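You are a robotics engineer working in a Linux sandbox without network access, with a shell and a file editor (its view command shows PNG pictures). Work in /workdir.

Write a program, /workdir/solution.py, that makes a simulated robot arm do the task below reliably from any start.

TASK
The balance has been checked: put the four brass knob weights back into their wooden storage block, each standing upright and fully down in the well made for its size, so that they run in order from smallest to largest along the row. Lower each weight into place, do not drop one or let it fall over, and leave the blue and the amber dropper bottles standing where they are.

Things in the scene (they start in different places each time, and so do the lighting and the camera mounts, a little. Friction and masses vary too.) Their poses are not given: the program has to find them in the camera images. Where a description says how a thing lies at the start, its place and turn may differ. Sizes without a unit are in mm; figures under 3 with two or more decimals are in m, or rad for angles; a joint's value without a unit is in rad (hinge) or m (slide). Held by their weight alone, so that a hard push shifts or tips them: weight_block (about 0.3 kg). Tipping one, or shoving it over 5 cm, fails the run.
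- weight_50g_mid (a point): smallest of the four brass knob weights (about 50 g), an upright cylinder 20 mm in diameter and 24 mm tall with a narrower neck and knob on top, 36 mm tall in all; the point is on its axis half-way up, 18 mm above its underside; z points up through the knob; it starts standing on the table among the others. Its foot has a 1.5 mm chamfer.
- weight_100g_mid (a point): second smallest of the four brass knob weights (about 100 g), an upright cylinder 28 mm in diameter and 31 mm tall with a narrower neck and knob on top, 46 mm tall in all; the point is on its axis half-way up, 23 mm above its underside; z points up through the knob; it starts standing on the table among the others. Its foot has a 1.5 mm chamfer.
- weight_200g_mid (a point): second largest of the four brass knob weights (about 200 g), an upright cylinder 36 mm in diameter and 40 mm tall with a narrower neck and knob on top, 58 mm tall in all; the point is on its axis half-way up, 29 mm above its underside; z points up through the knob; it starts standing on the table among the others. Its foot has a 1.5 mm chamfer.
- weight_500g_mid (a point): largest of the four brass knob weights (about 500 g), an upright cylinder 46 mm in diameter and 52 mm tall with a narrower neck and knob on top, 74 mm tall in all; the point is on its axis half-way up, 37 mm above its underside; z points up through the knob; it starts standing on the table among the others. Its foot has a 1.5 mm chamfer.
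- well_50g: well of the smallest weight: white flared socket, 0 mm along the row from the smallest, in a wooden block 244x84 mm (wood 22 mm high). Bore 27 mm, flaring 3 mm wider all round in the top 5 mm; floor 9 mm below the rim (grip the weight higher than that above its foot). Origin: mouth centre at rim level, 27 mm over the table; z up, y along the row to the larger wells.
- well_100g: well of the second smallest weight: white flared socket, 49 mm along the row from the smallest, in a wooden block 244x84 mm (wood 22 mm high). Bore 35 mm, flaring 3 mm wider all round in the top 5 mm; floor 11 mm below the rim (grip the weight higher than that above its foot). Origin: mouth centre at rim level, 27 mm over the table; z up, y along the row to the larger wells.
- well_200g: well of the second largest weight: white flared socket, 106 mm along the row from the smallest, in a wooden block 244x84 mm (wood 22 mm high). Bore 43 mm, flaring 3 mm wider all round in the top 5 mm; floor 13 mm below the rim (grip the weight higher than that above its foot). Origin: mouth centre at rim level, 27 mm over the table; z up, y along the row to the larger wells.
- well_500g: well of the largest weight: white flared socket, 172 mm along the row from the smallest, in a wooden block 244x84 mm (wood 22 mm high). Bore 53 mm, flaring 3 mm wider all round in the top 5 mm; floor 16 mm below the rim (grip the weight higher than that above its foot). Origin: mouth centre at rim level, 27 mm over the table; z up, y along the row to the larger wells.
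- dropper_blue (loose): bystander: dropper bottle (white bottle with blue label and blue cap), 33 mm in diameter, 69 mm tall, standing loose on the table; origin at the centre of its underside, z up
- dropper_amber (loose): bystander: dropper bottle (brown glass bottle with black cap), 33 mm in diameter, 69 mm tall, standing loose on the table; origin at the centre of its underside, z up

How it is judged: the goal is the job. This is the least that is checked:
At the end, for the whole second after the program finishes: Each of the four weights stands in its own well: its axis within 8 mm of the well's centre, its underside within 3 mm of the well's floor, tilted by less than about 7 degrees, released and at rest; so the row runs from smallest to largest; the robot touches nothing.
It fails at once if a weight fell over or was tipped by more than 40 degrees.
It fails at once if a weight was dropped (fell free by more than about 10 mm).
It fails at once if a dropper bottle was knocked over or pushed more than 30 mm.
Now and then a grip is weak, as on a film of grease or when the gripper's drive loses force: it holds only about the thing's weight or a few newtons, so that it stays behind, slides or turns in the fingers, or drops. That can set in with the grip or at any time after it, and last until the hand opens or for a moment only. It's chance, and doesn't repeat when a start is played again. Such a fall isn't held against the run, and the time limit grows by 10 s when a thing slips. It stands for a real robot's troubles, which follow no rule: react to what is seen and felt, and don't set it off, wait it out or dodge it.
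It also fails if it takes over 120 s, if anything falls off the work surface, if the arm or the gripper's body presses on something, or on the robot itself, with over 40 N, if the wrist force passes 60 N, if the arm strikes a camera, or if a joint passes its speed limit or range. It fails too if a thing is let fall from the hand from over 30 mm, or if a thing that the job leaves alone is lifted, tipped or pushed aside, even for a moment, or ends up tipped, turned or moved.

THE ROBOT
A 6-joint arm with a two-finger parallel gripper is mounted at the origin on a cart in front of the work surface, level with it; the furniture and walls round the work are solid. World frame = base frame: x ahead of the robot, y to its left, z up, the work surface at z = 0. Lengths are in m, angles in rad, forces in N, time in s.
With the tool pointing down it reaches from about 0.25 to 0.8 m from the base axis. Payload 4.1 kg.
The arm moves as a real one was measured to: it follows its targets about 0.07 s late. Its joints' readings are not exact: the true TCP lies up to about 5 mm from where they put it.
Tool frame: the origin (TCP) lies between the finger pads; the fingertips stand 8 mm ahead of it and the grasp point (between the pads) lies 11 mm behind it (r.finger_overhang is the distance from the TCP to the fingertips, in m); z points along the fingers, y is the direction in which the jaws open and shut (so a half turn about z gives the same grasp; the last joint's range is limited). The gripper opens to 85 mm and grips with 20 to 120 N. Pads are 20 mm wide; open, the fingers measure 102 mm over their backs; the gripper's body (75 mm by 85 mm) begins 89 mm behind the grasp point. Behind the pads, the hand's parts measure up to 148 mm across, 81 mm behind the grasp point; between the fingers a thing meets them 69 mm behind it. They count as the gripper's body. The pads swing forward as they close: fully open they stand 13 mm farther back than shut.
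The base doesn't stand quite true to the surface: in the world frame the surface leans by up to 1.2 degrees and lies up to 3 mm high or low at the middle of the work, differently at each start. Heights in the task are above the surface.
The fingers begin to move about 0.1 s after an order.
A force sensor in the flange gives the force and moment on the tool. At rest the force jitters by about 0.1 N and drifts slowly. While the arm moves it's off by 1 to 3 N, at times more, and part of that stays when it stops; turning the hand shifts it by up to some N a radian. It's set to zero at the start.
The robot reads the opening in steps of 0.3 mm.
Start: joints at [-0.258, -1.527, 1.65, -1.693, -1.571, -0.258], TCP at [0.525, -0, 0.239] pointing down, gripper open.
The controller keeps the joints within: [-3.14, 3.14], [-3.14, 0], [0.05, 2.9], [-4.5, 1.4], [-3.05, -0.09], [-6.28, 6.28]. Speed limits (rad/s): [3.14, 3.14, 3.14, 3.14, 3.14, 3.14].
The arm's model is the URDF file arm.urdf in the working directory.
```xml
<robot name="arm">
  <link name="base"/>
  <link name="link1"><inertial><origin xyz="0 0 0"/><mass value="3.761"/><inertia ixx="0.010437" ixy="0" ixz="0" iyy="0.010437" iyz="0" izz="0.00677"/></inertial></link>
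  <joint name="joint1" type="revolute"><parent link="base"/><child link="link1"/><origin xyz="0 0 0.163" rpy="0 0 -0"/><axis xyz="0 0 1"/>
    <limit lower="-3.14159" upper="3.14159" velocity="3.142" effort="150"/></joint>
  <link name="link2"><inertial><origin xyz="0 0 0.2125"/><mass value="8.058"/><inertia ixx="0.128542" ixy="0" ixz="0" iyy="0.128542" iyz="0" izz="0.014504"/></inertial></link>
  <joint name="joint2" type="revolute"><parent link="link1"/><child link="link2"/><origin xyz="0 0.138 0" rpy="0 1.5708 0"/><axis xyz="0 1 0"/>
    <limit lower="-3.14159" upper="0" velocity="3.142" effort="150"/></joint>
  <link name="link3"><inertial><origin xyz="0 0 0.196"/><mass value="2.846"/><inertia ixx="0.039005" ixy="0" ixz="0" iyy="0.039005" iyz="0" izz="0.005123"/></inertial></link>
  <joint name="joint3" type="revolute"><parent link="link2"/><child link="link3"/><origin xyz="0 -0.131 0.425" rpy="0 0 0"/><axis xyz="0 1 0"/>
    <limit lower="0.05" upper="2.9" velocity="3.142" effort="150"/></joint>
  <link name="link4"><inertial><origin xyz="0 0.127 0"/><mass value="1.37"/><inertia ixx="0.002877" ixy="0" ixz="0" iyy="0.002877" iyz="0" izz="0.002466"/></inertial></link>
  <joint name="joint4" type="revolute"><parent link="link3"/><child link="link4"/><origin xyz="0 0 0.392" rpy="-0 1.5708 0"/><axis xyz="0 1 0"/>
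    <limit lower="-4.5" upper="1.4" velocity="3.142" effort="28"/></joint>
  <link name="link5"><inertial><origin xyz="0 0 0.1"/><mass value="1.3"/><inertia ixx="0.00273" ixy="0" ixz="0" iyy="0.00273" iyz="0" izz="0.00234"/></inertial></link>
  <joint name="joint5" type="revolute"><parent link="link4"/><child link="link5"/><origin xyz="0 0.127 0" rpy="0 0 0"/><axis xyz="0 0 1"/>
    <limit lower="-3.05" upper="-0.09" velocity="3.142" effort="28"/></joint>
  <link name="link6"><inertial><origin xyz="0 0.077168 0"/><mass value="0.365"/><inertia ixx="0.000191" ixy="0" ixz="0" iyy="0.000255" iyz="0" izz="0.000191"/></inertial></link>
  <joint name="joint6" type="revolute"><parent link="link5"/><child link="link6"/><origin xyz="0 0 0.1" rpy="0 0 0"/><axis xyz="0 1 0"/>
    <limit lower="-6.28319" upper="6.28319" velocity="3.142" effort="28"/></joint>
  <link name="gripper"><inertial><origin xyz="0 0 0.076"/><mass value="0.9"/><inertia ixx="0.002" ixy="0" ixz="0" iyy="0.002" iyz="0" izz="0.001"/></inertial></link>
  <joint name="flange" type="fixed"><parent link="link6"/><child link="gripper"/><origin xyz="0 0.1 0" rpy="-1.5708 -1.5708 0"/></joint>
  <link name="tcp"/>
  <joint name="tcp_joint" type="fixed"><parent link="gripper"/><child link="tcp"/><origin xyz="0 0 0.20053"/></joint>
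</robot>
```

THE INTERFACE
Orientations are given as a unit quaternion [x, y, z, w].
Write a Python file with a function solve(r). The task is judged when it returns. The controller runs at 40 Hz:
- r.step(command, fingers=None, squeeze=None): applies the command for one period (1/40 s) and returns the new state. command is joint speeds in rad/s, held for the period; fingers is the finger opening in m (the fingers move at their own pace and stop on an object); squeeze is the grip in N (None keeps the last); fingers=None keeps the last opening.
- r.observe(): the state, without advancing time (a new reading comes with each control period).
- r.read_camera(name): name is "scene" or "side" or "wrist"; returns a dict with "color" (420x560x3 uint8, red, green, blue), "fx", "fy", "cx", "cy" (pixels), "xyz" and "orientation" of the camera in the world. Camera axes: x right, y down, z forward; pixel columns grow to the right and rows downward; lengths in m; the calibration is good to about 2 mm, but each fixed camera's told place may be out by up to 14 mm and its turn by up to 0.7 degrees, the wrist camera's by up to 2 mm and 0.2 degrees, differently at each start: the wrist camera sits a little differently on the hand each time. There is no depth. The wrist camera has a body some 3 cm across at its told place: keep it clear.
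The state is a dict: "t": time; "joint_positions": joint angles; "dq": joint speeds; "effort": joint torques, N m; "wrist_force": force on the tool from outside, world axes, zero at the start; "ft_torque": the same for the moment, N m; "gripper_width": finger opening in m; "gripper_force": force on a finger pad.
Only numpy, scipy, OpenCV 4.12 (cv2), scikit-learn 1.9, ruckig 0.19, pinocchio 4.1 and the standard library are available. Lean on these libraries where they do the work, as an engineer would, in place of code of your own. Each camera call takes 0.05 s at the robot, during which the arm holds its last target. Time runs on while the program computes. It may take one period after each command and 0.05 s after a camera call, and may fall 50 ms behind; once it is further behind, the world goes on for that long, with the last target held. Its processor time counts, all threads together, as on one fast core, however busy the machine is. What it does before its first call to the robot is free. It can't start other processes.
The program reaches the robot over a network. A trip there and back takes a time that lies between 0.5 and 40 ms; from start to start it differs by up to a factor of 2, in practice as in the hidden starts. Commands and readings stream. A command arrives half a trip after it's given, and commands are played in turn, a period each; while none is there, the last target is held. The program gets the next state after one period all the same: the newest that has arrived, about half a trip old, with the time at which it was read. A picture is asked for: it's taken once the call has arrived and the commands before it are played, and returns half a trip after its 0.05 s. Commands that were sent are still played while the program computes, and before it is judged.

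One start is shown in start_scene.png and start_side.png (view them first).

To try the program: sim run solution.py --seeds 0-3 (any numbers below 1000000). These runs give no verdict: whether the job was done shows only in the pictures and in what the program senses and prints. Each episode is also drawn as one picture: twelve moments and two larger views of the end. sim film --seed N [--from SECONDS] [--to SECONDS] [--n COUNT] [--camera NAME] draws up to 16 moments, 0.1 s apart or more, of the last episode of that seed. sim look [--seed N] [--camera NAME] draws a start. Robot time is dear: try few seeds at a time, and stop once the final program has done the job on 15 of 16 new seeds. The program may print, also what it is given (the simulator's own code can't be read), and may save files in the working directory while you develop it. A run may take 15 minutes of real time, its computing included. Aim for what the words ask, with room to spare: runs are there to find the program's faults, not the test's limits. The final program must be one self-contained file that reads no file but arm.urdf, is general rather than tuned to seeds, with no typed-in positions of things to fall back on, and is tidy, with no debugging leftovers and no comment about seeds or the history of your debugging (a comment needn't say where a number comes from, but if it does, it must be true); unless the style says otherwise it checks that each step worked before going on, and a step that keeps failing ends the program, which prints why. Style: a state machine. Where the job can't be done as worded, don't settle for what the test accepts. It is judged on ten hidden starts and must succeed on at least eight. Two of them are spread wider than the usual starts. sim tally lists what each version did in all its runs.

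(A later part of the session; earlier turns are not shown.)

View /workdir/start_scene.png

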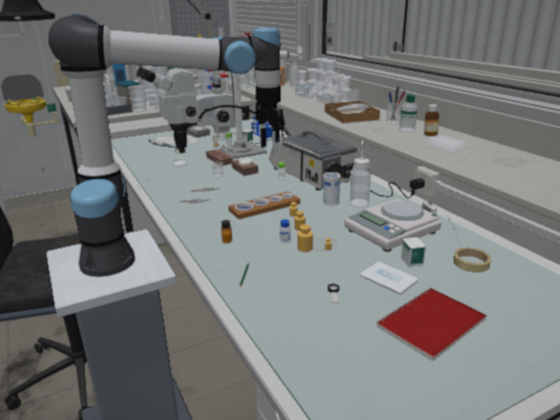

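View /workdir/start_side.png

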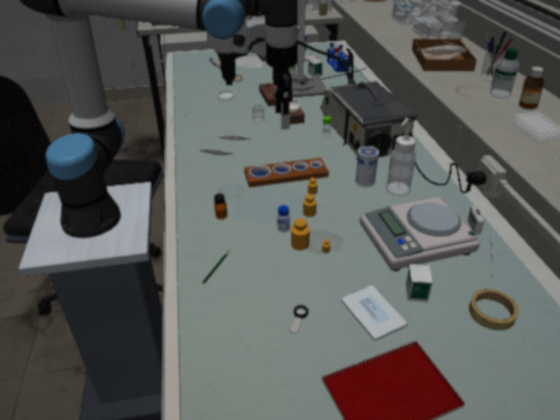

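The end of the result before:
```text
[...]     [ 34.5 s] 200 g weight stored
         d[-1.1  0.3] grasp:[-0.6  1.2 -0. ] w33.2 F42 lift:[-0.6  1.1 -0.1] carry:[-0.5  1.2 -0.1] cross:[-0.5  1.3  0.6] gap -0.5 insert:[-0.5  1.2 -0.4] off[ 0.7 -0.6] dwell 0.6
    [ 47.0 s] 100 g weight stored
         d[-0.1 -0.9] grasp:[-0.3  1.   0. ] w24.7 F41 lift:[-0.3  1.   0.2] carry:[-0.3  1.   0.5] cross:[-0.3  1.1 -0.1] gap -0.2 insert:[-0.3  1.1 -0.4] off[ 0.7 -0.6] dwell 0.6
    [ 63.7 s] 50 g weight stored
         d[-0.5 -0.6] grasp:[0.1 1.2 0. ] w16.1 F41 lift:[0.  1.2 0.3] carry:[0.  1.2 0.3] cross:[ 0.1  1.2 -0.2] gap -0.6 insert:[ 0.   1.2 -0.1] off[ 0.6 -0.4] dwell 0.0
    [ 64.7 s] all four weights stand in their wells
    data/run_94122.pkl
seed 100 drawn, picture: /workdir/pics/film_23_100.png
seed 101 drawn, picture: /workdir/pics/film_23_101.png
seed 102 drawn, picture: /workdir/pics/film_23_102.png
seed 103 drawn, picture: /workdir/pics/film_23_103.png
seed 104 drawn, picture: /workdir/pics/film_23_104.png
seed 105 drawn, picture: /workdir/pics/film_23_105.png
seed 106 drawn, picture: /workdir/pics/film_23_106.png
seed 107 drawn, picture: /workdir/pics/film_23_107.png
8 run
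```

View /workdir/pics/film_23_103.png

```bash
cd /workdir; sed -n '1,105p;/^class State/,$p' solution.py; python3 -m pyflakes solution.py; wc -l solution.py
```

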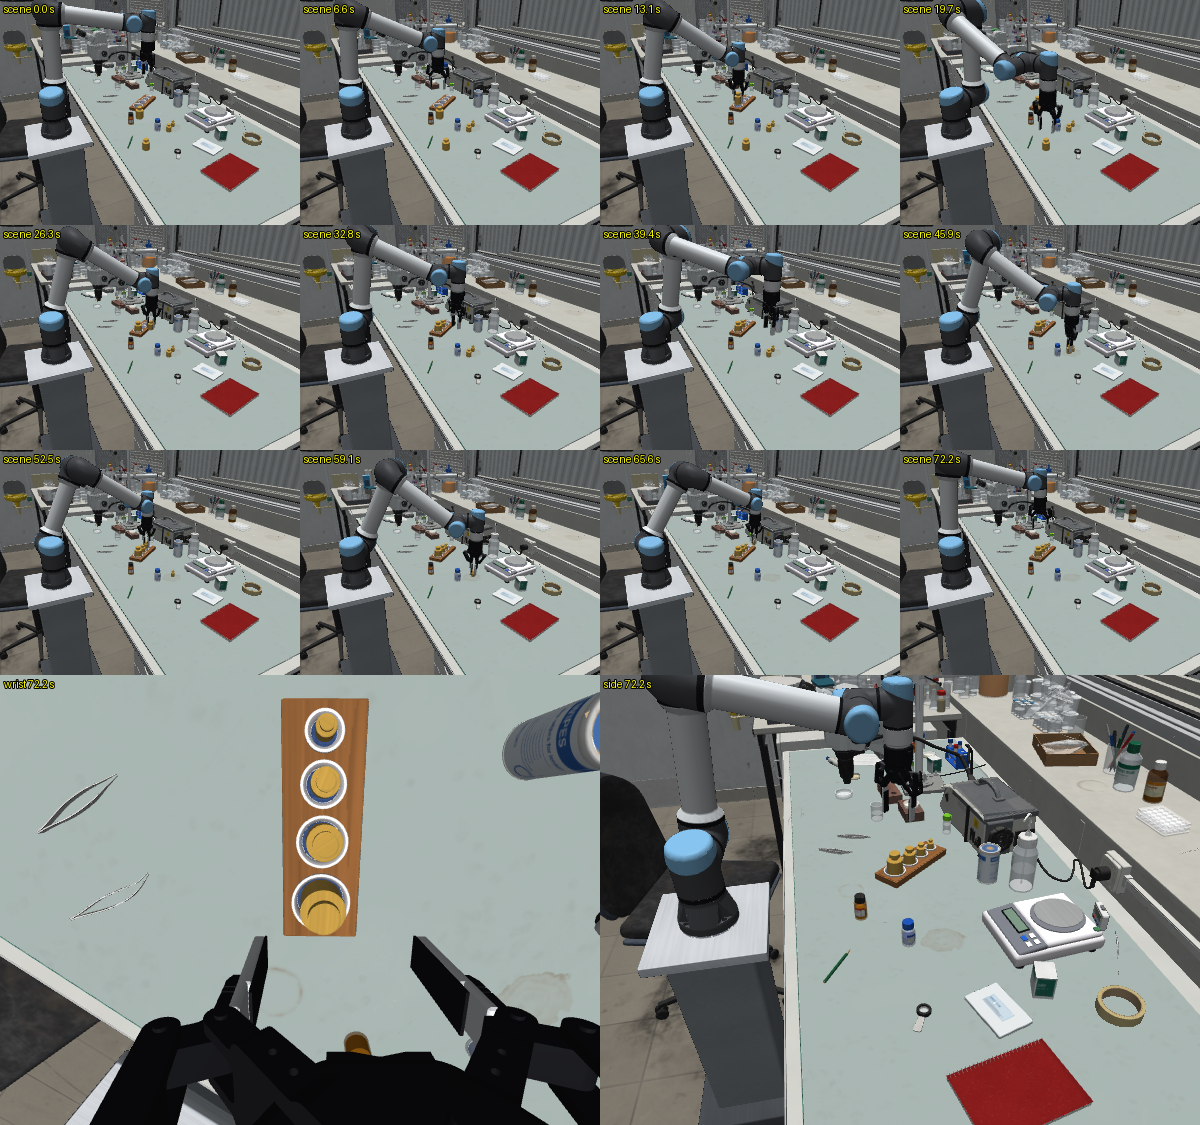

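```text
"""Put four brass knob weights into their wells in the wooden storage block.

A survey with the wrist camera finds the weights, the wells, the table plane, the
camera's mounting error and the free space. A state machine then moves the weights,
largest first, and checks each step by sight and by feel. Units: m, rad, N, s.
"""
from dataclasses import dataclass
from enum import Enum, auto
from itertools import combinations

import cv2
import numpy as np
import pinocchio as pin
from scipy import ndimage, sparse
from scipy.optimize import least_squares
from scipy.sparse.csgraph import dijkstra
from scipy.spatial.transform import Rotation

DT = 1 / 40
UP = np.array([0.0, 0.0, 1.0])

RIM_HEIGHT = 0.027
WOOD_HEIGHT = 0.022
SOCKET_WALL = 0.0065        # from the bore to the socket's outside
BLOCK_HALF = np.array([0.122, 0.042])
BLOCK_MIDDLE = 0.0925       # along the row from the smallest well

HOVER_HEIGHT = 0.125        # TCP over the table: the fingers clear weights and bottles
OVERLOOK_HEIGHT = 0.19      # TCP over the table for wide views
OVERLOOK_X_RANGE = (0.32, 0.70)
CARRY_HEIGHT = 0.039        # a carried weight's foot over the table
OVERHEAD_HEIGHT = 0.10      # the same when it has to pass over other things
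FREE_SPEED = 0.35
TURN_SPEED = 1.7
SQUEEZE = 40.0
JAW_PLAY = 0.011            # gap on each side of a weight before gripping
MAX_SETBACKS = 5

# Places (x, y, z, yaw) from which the wrist camera covers the work area.
SURVEY_POSES = [(0.54, -0.17, 0.26, 0.0), (0.39, -0.20, 0.22, -0.5), (0.40, 0.06, 0.26, 0.0)]
EXTRA_POSES = [(0.46, -0.30, 0.28, -0.5), (0.62, -0.25, 0.30, 0.0), (0.60, 0.10, 0.30, 0.0),
               (0.33, -0.10, 0.28, 0.0)]


class Abort(Exception):
    """The job cannot go on; the message says why."""


def unit(angle):
    return np.array([np.cos(angle), np.sin(angle), 0.0])


def circle(count):
    angles = np.linspace(0, 2 * np.pi, count, endpoint=False)
    return np.c_[np.cos(angles), np.sin(angles)]


def lathe(*rings):
    """Points on a solid of revolution given as (radius, height) rings."""
    return np.vstack([np.c_[radius * circle(36), np.full(36, z)] for radius, z in rings])


@dataclass(eq=False)
class Weight:
    """A weight and its well: their sizes and what is known about them."""
    name: str
    mass: float
    diameter: float
    shoulder: float
    height: float
    bore: float
    depth: float
    along: float
    foot: np.ndarray = None     # centre of the underside
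    well: np.ndarray = None     # the well's axis at table level
    stored: bool = False
    setbacks: int = 0

    def __post_init__(self):
        r = self.radius = self.diameter / 2
        self.shape = lathe((r - 0.0015, 0), (r, 0.0015), (r, self.shoulder - 0.0005),
                           (0.65 * r, self.height - 0.001))
        self.tip_height = self.depth + 0.005            # of the fingertips over the foot
        self.reserve = self.height - self.tip_height    # how far it can slide and still be held
        self.speed = 0.65 * np.sqrt(self.diameter)      # carrying pace: small ones topple sooner
        outside = self.bore / 2 + SOCKET_WALL
        self.socket = lathe((outside, WOOD_HEIGHT), (outside, RIM_HEIGHT))

    @property
    def seat(self):
        """Centre of the well's floor."""
        return self.well + (RIM_HEIGHT - self.depth) * UP


def make_weights():
    """The set, in the order it is put away."""
    return [Weight("500 g", 0.50, 0.046, 0.052, 0.074, 0.053, 0.016, 0.172),
            Weight("200 g", 0.20, 0.036, 0.040, 0.058, 0.043, 0.013, 0.106),
            Weight("100 g", 0.10, 0.028, 0.031, 0.046, 0.035, 0.011, 0.049),
            Weight("50 g", 0.05, 0.020, 0.024, 0.036, 0.027, 0.009, 0.0)]


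# ---------------------------------------------------------------- motion

def tool_rotation(yaw):
class State(Enum):
    SURVEY = auto()
    CHOOSE = auto()
    APPROACH = auto()
    GRASP = auto()
    LIFT = auto()
    CARRY = auto()
    CROSS = auto()
    INSERT = auto()
    VERIFY = auto()
    SET_DOWN = auto()
    SEARCH = auto()
    INSPECT = auto()
    DONE = auto()


class Job:
    """The state machine: each state is the method of that name and returns the next state."""

    def __init__(self, robot):
        self.robot = robot
        self.arm = Arm(robot)
        self.weights = make_weights()
        self.mount = np.zeros(6)
        self.plane = np.zeros(3)
        self.wood_hue = None
        self.space = None
        self.block_yaw = 0.0    # jaws across the row, camera towards the small wells
        self.weight = None      # the weight being moved
        self.grip = None        # its foot in the tool frame
        self.grip_width = None
        self.slide = 0.0        # how far it has slid out of the fingers
        self.first_shift = None  # where the camera saw it in the hand just after gripping
        self.crossing = None    # corners of the way from the block's edge to the well

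    def run(self):
        state = State.SURVEY
        try:
            while state is not State.DONE:
                state = getattr(self, state.name.lower())()
            self.say("all four weights stand in their wells")
        except Abort as reason:
            self.say(f"stopped in {state.name}: {reason}")

    def say(self, text):
        print(f"[{self.arm.state['t']:5.1f} s] {text}")

    def setback(self, what, next_state):
        """Report a failed step; too many of them with one weight end the job."""
        w = self.weight
        self.say(f"{w.name} weight: {what}")
        w.setbacks += 1
        if w.setbacks > MAX_SETBACKS and next_state is not State.SET_DOWN:
            raise Abort(f"too many setbacks with the {w.name} weight")
        return next_state

    # Sensing and moves shared by the states

    def look(self, settle=0.2):
        self.arm.rest(settle)
        view = View(self.robot.read_camera("wrist"), self.mount)
        if self.wood_hue is not None:
            view.segment(self.wood_hue)
        return view

    def look_from(self, pose):
        """Rise clear of the things on the table, go to the pose and take a picture."""
        clear = max(self.arm.pose[2], self.ground(self.arm.pose) + HOVER_HEIGHT)
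        self.arm.follow([self.arm.at_height(clear), pose], FREE_SPEED)
        return self.look()

    def ground(self, position):
        return table_height(self.plane, position)

    def over(self, position, yaw, back=0.0, height=HOVER_HEIGHT):
        """A pose above a place; drawing the hand back brings the camera over it."""
        return np.r_[(position - back * unit(yaw))[:2], self.ground(position) + height, yaw]

    def held_foot(self):
        return self.arm.pose[:3] + tool_rotation(self.arm.pose[3]) @ self.grip - self.slide * UP

    def holding_at(self, foot, yaw):
        """The pose that brings the held weight's foot to a place."""
        return np.r_[foot + self.slide * UP - tool_rotation(yaw) @ self.grip, yaw]

    def carrying_along(self, way, yaws, height=CARRY_HEIGHT):
        feet = np.c_[way, self.ground(way) + height]
        return [self.holding_at(foot, yaw) for foot, yaw in zip(feet, np.broadcast_to(yaws, len(way)))]

    def hand_empty(self):
        return self.arm.width < 0.2 * self.weight.diameter

    def grip_failing(self):
        return (abs(self.arm.width - self.grip_width) > 0.002
                or self.arm.state["gripper_force"] < 0.3 * SQUEEZE)

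    def others(self):
        return [w for w in self.weights if w is not self.weight]

    def seen_in_hand(self, settle, expected, spread):
        view = self.look(settle)
        tcp, axes = self.arm.forward(self.arm.state["joint_positions"])
        return shift_in_hand(view, self.weight, self.others(), tcp + axes @ self.grip, axes,
                             expected, np.array(spread))

    def grip_holds(self):
        """Look at the held weight, update its slide and tell whether the grip is sound."""
        shift = self.seen_in_hand(0.15, self.first_shift, (0.0002, 0.0002, 0.1))
        self.slide = self.weight.reserve if shift is None else max(shift[2], 0.0)
        return self.slide < 0.004 and not self.grip_failing()

    def descend(self, z, speed, resting):
        """Go down to a height; returns False if the weight found support first."""
        arm, limit = self.arm, 2.5 + 5 * self.weight.mass
        if z >= arm.pose[2] or arm.go(arm.at_height(z), speed, ramp=0.05,
                                      guard=lambda: arm.force[2] - resting[2] > limit):
            return True
        arm.track(arm.at_height(arm.pose[2] + 0.08 * speed))    # undo the target's lead on the arm
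        return False

    def touch_down(self, surface):
        """Lower the held weight onto a surface at about the given height, by feel."""
        resting = self.arm.rest(0.1)
        z = self.arm.pose[2] + surface - self.held_foot()[2]
        if self.descend(z + 0.004, 0.016, resting):
            self.descend(z - self.slide - 0.005, 0.008, resting)

    def release(self):
        opening = self.weight.diameter + 2 * JAW_PLAY
        self.arm.set_fingers(opening)
        if self.arm.width < opening - JAW_PLAY:
            raise Abort("the fingers do not open")

    def update_wells(self, view):
        """Measure the empty wells afresh; a hidden well is taken to have moved with the rest."""
        seen = {w: best_match(view.sockets, w.socket, w.well, 0.05) for w in self.weights if not w.stored}
        shifts = {w: place - w.well for w, place in seen.items() if place is not None}
        if shifts:
            for w in self.weights:
                w.well = w.well + shifts.get(w, np.mean(list(shifts.values()), axis=0))

    def overlook(self, position, yaw, back):
        """Take a picture from high over a place, with the fingers spread out of the way."""
        pose = self.over(position, yaw, back, OVERLOOK_HEIGHT)
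        pose[0] = np.clip(pose[0], *OVERLOOK_X_RANGE)
        if self.arm.pose[2] < self.ground(self.arm.pose) + HOVER_HEIGHT - 0.01:
            self.arm.go(self.over(self.arm.pose[:3], self.arm.pose[3]), 0.2)
        self.arm.rest(DT, fingers=0.085)
        return self.look_from(pose)

    def look_at_block(self):
        return self.overlook((self.weights[0].well + self.weights[-1].well) / 2, self.block_yaw, 0.07)

    # States

    def survey(self):
        views = [self.look(DT)] + [self.look_from(pose) for pose in SURVEY_POSES]
        wood = np.concatenate([view.hue[largest_region(view.warm)] for view in views])
        if not wood.size:
            raise Abort("the block is not in sight")
        self.wood_hue = np.median(wood)
        for view in views:
            view.segment(self.wood_hue)
        shapes, sockets = [w.shape for w in self.weights], [w.socket for w in self.weights]

        def sightings():
            return (identify([o for view in views for o in view.blobs], shapes),
                    identify([o for view in views for o in view.sockets], sockets))

        spare = list(EXTRA_POSES)
        while True:
            feet, wells = sightings()
            row = [(group[0][0], w.along) for w, group in zip(self.weights, wells) if group]
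            if min(map(len, feet)) >= 2 and len(row) >= 2:
                break
            if not spare:
                raise Abort("the four weights and the block were not all found")
            views.append(self.look_from(spare.pop(0)))

        (large, _), (small, along) = row[0], row[-1]
        self.block_yaw = np.arctan2(small[1] - large[1], small[0] - large[0])
        middle = small + (along - BLOCK_MIDDLE) * unit(self.block_yaw)
        across = self.block_yaw - np.copysign(np.pi / 2, self.block_yaw)
        views.append(self.overlook(middle, across, 0.03))
        views.append(self.overlook(middle, self.block_yaw, 0.07))
        views.append(self.look_from(self.over(middle, self.block_yaw, 0.09, HOVER_HEIGHT + 0.01)))
        feet, wells = sightings()
        if not all(feet + wells):
            raise Abort("the four weights and their wells were not all recognised")
        self.mount, self.plane, places = adjust_bundle(views, shapes + sockets, feet + wells)
        for w, foot, well in zip(self.weights, places[:4], places[4:]):
            w.foot, w.well = foot, well
        if any(abs(np.linalg.norm(w.well - places[-1]) - w.along) > 0.008 for w in self.weights):
            raise Abort("the wells that were found are not spaced as in the block")
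        self.update_wells(views[-1])
        self.space = Workspace(views, self.plane, self.weights)
        return State.CHOOSE

    def choose(self):
        self.weight = next((w for w in self.weights if not w.stored), None)
        return State.APPROACH if self.weight else State.INSPECT

    def approach(self):
        w = self.weight
        self.arm.rest(DT, fingers=w.diameter + 2 * JAW_PLAY)
        view = self.look_from(self.over(w.foot, self.space.grasp_yaw(w, self.block_yaw), 0.02))
        foot = best_match(view.blobs, w.shape, w.foot, 0.01)
        if foot is None:
            return self.setback("not standing where it was expected", State.SEARCH)
        w.foot = foot
        return State.GRASP

    def grasp(self):
        w, arm = self.weight, self.arm
        self.grip, self.slide = (w.tip_height + arm.tip_reach(w.diameter)) * UP, 0.0
        pose = self.holding_at(w.foot, arm.pose[3])
        above = np.r_[pose[:2], arm.pose[2] - 0.005, pose[3]]
        resting = arm.force
        if not arm.follow([above, pose], 0.09, guard=lambda: arm.force[2] - resting[2] > 8):
            return self.setback("the fingers met something on the way down", State.SEARCH)
        arm.set_fingers(0.0)
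        self.grip_width = arm.width
        shift = self.seen_in_hand(DT, np.zeros(3), (0.1, 0.1, 0.0001))
        if not -0.006 < arm.width - w.diameter < 0.003 or shift is None or self.grip_failing():
            self.release()
            return self.setback("not gripped firmly by its body", State.APPROACH)
        self.first_shift = shift
        return State.LIFT

    def lift(self):
        w, arm = self.weight, self.arm
        rise = max(self.ground(w.foot) + CARRY_HEIGHT - w.foot[2], 0.01)
        if arm.go(arm.at_height(arm.pose[2] + rise), 0.06, guard=self.grip_failing) and self.grip_holds():
            return State.CARRY
        return self.setback("slipped while being lifted", State.SET_DOWN)

    def carry(self):
        """Bring the weight to the block's edge: low and round other things if there is room."""
        arm = self.arm
        way, self.crossing, roomy = self.space.route(self.weight, self.held_foot())
        covered = np.r_[0, np.cumsum(np.linalg.norm(np.diff(way, axis=0), axis=1) + 1e-9)]
        yaws = arm.pose[3] + (self.block_yaw - arm.pose[3]) * covered / covered[-1]
        poses = self.carrying_along(way, yaws)
        if not roomy:
            poses = self.carrying_along(way, yaws, OVERHEAD_HEIGHT) + poses[-1:]
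        if arm.follow(poses, self.weight.speed, guard=self.grip_failing, turn=1.2) and self.grip_holds():
            return State.CROSS
        return self.setback("slipped while being carried", State.SET_DOWN)

    def cross(self):
        """Move over the block. Should the weight slide here, its well is the best place for it."""
        w, arm = self.weight, self.arm
        poses = self.carrying_along(self.crossing, self.block_yaw)
        if not arm.follow(poses, w.speed, guard=self.grip_failing):
            if self.space.block_distance(arm.pose[:2]) > w.radius + 0.003:
                return self.setback("slipped beside the block", State.SET_DOWN)
            self.say(f"{w.name} weight: slipped over the block")
            self.grip_holds()
            if not self.hand_empty():
                rest_of_way = np.array([arm.pose[:2], w.well[:2]])
                arm.follow(self.carrying_along(rest_of_way, self.block_yaw), 0.08, guard=self.hand_empty)
        self.grip_holds()
        return self.setback("fell over the block", State.SEARCH) if self.hand_empty() else State.INSERT

    def insert(self):
        w = self.weight
        self.touch_down(w.seat[2])
        self.grip_holds()
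        if self.held_foot()[2] - w.seat[2] > max(0.006, w.depth - 0.007) and not self.hand_empty():
            self.arm.follow(self.carrying_along(self.crossing[::-1], self.block_yaw), 0.05)
            return self.setback("caught on the well's rim", State.SET_DOWN)
        self.release()
        w.foot = w.seat
        return State.VERIFY

    def verify(self):
        w = self.weight
        view = self.look_from(self.over(w.well, self.block_yaw, 0.03, HOVER_HEIGHT + 0.01))
        foot = best_match(view.blobs, w.shape, w.seat, 0.006)
        if foot is None:
            return self.setback("not seen standing in its well", State.SEARCH)
        w.foot, w.stored = foot, True
        self.update_wells(view)
        self.say(f"{w.name} weight stored")
        return State.CHOOSE

    def set_down(self):
        """Stand a badly held weight on the table, to be gripped anew."""
        arm = self.arm
        self.grip_holds()
        table, resting = self.ground(arm.pose), arm.force
        quick = max(self.held_foot()[2] - table - 0.012, 0.0)
        if arm.go(arm.at_height(arm.pose[2] - quick), 0.03, ramp=0.1,
                  guard=lambda: self.hand_empty() or arm.force[2] - resting[2] > 5):
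            self.touch_down(table)
        if not self.hand_empty():
            self.release()
        self.weight.foot = np.r_[arm.pose[:2], table]
        return State.SEARCH

    def search(self):
        """Find the weight again, and the wells, in case the block was knocked."""
        w = self.weight
        views = [self.overlook(w.foot + [0, side, 0], self.arm.pose[3], 0.06) for side in (-0.10, 0.10)]
        views.append(self.look_at_block())
        self.update_wells(views[-1])
        spare = list(SURVEY_POSES + EXTRA_POSES)
        while not (found := locate(views, w, self.others())):
            if not spare:
                raise Abort(f"the {w.name} weight cannot be found")
            views.append(self.look_from(spare.pop(0)))
        w.foot, axis = found
        if axis[2] < np.cos(0.3):
            raise Abort(f"the {w.name} weight is not upright, and the program cannot right it")
        if self.space.block_distance(w.foot[:2]) > 0:
            w.foot[2] = self.ground(w.foot)
        elif np.linalg.norm(w.foot[:2] - w.well[:2]) < 0.005:
            return State.VERIFY
        return State.APPROACH

    def inspect(self):
        view = self.look_at_block()
        for w in self.weights:
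            if best_match(view.blobs, w.shape, w.seat, 0.006) is None:
                self.weight, w.stored = w, False
                return self.setback("not in its well at the final check", State.SEARCH)
        return State.DONE


def solve(r):
    cv2.setNumThreads(1)
    Job(r).run()
842 solution.py
```

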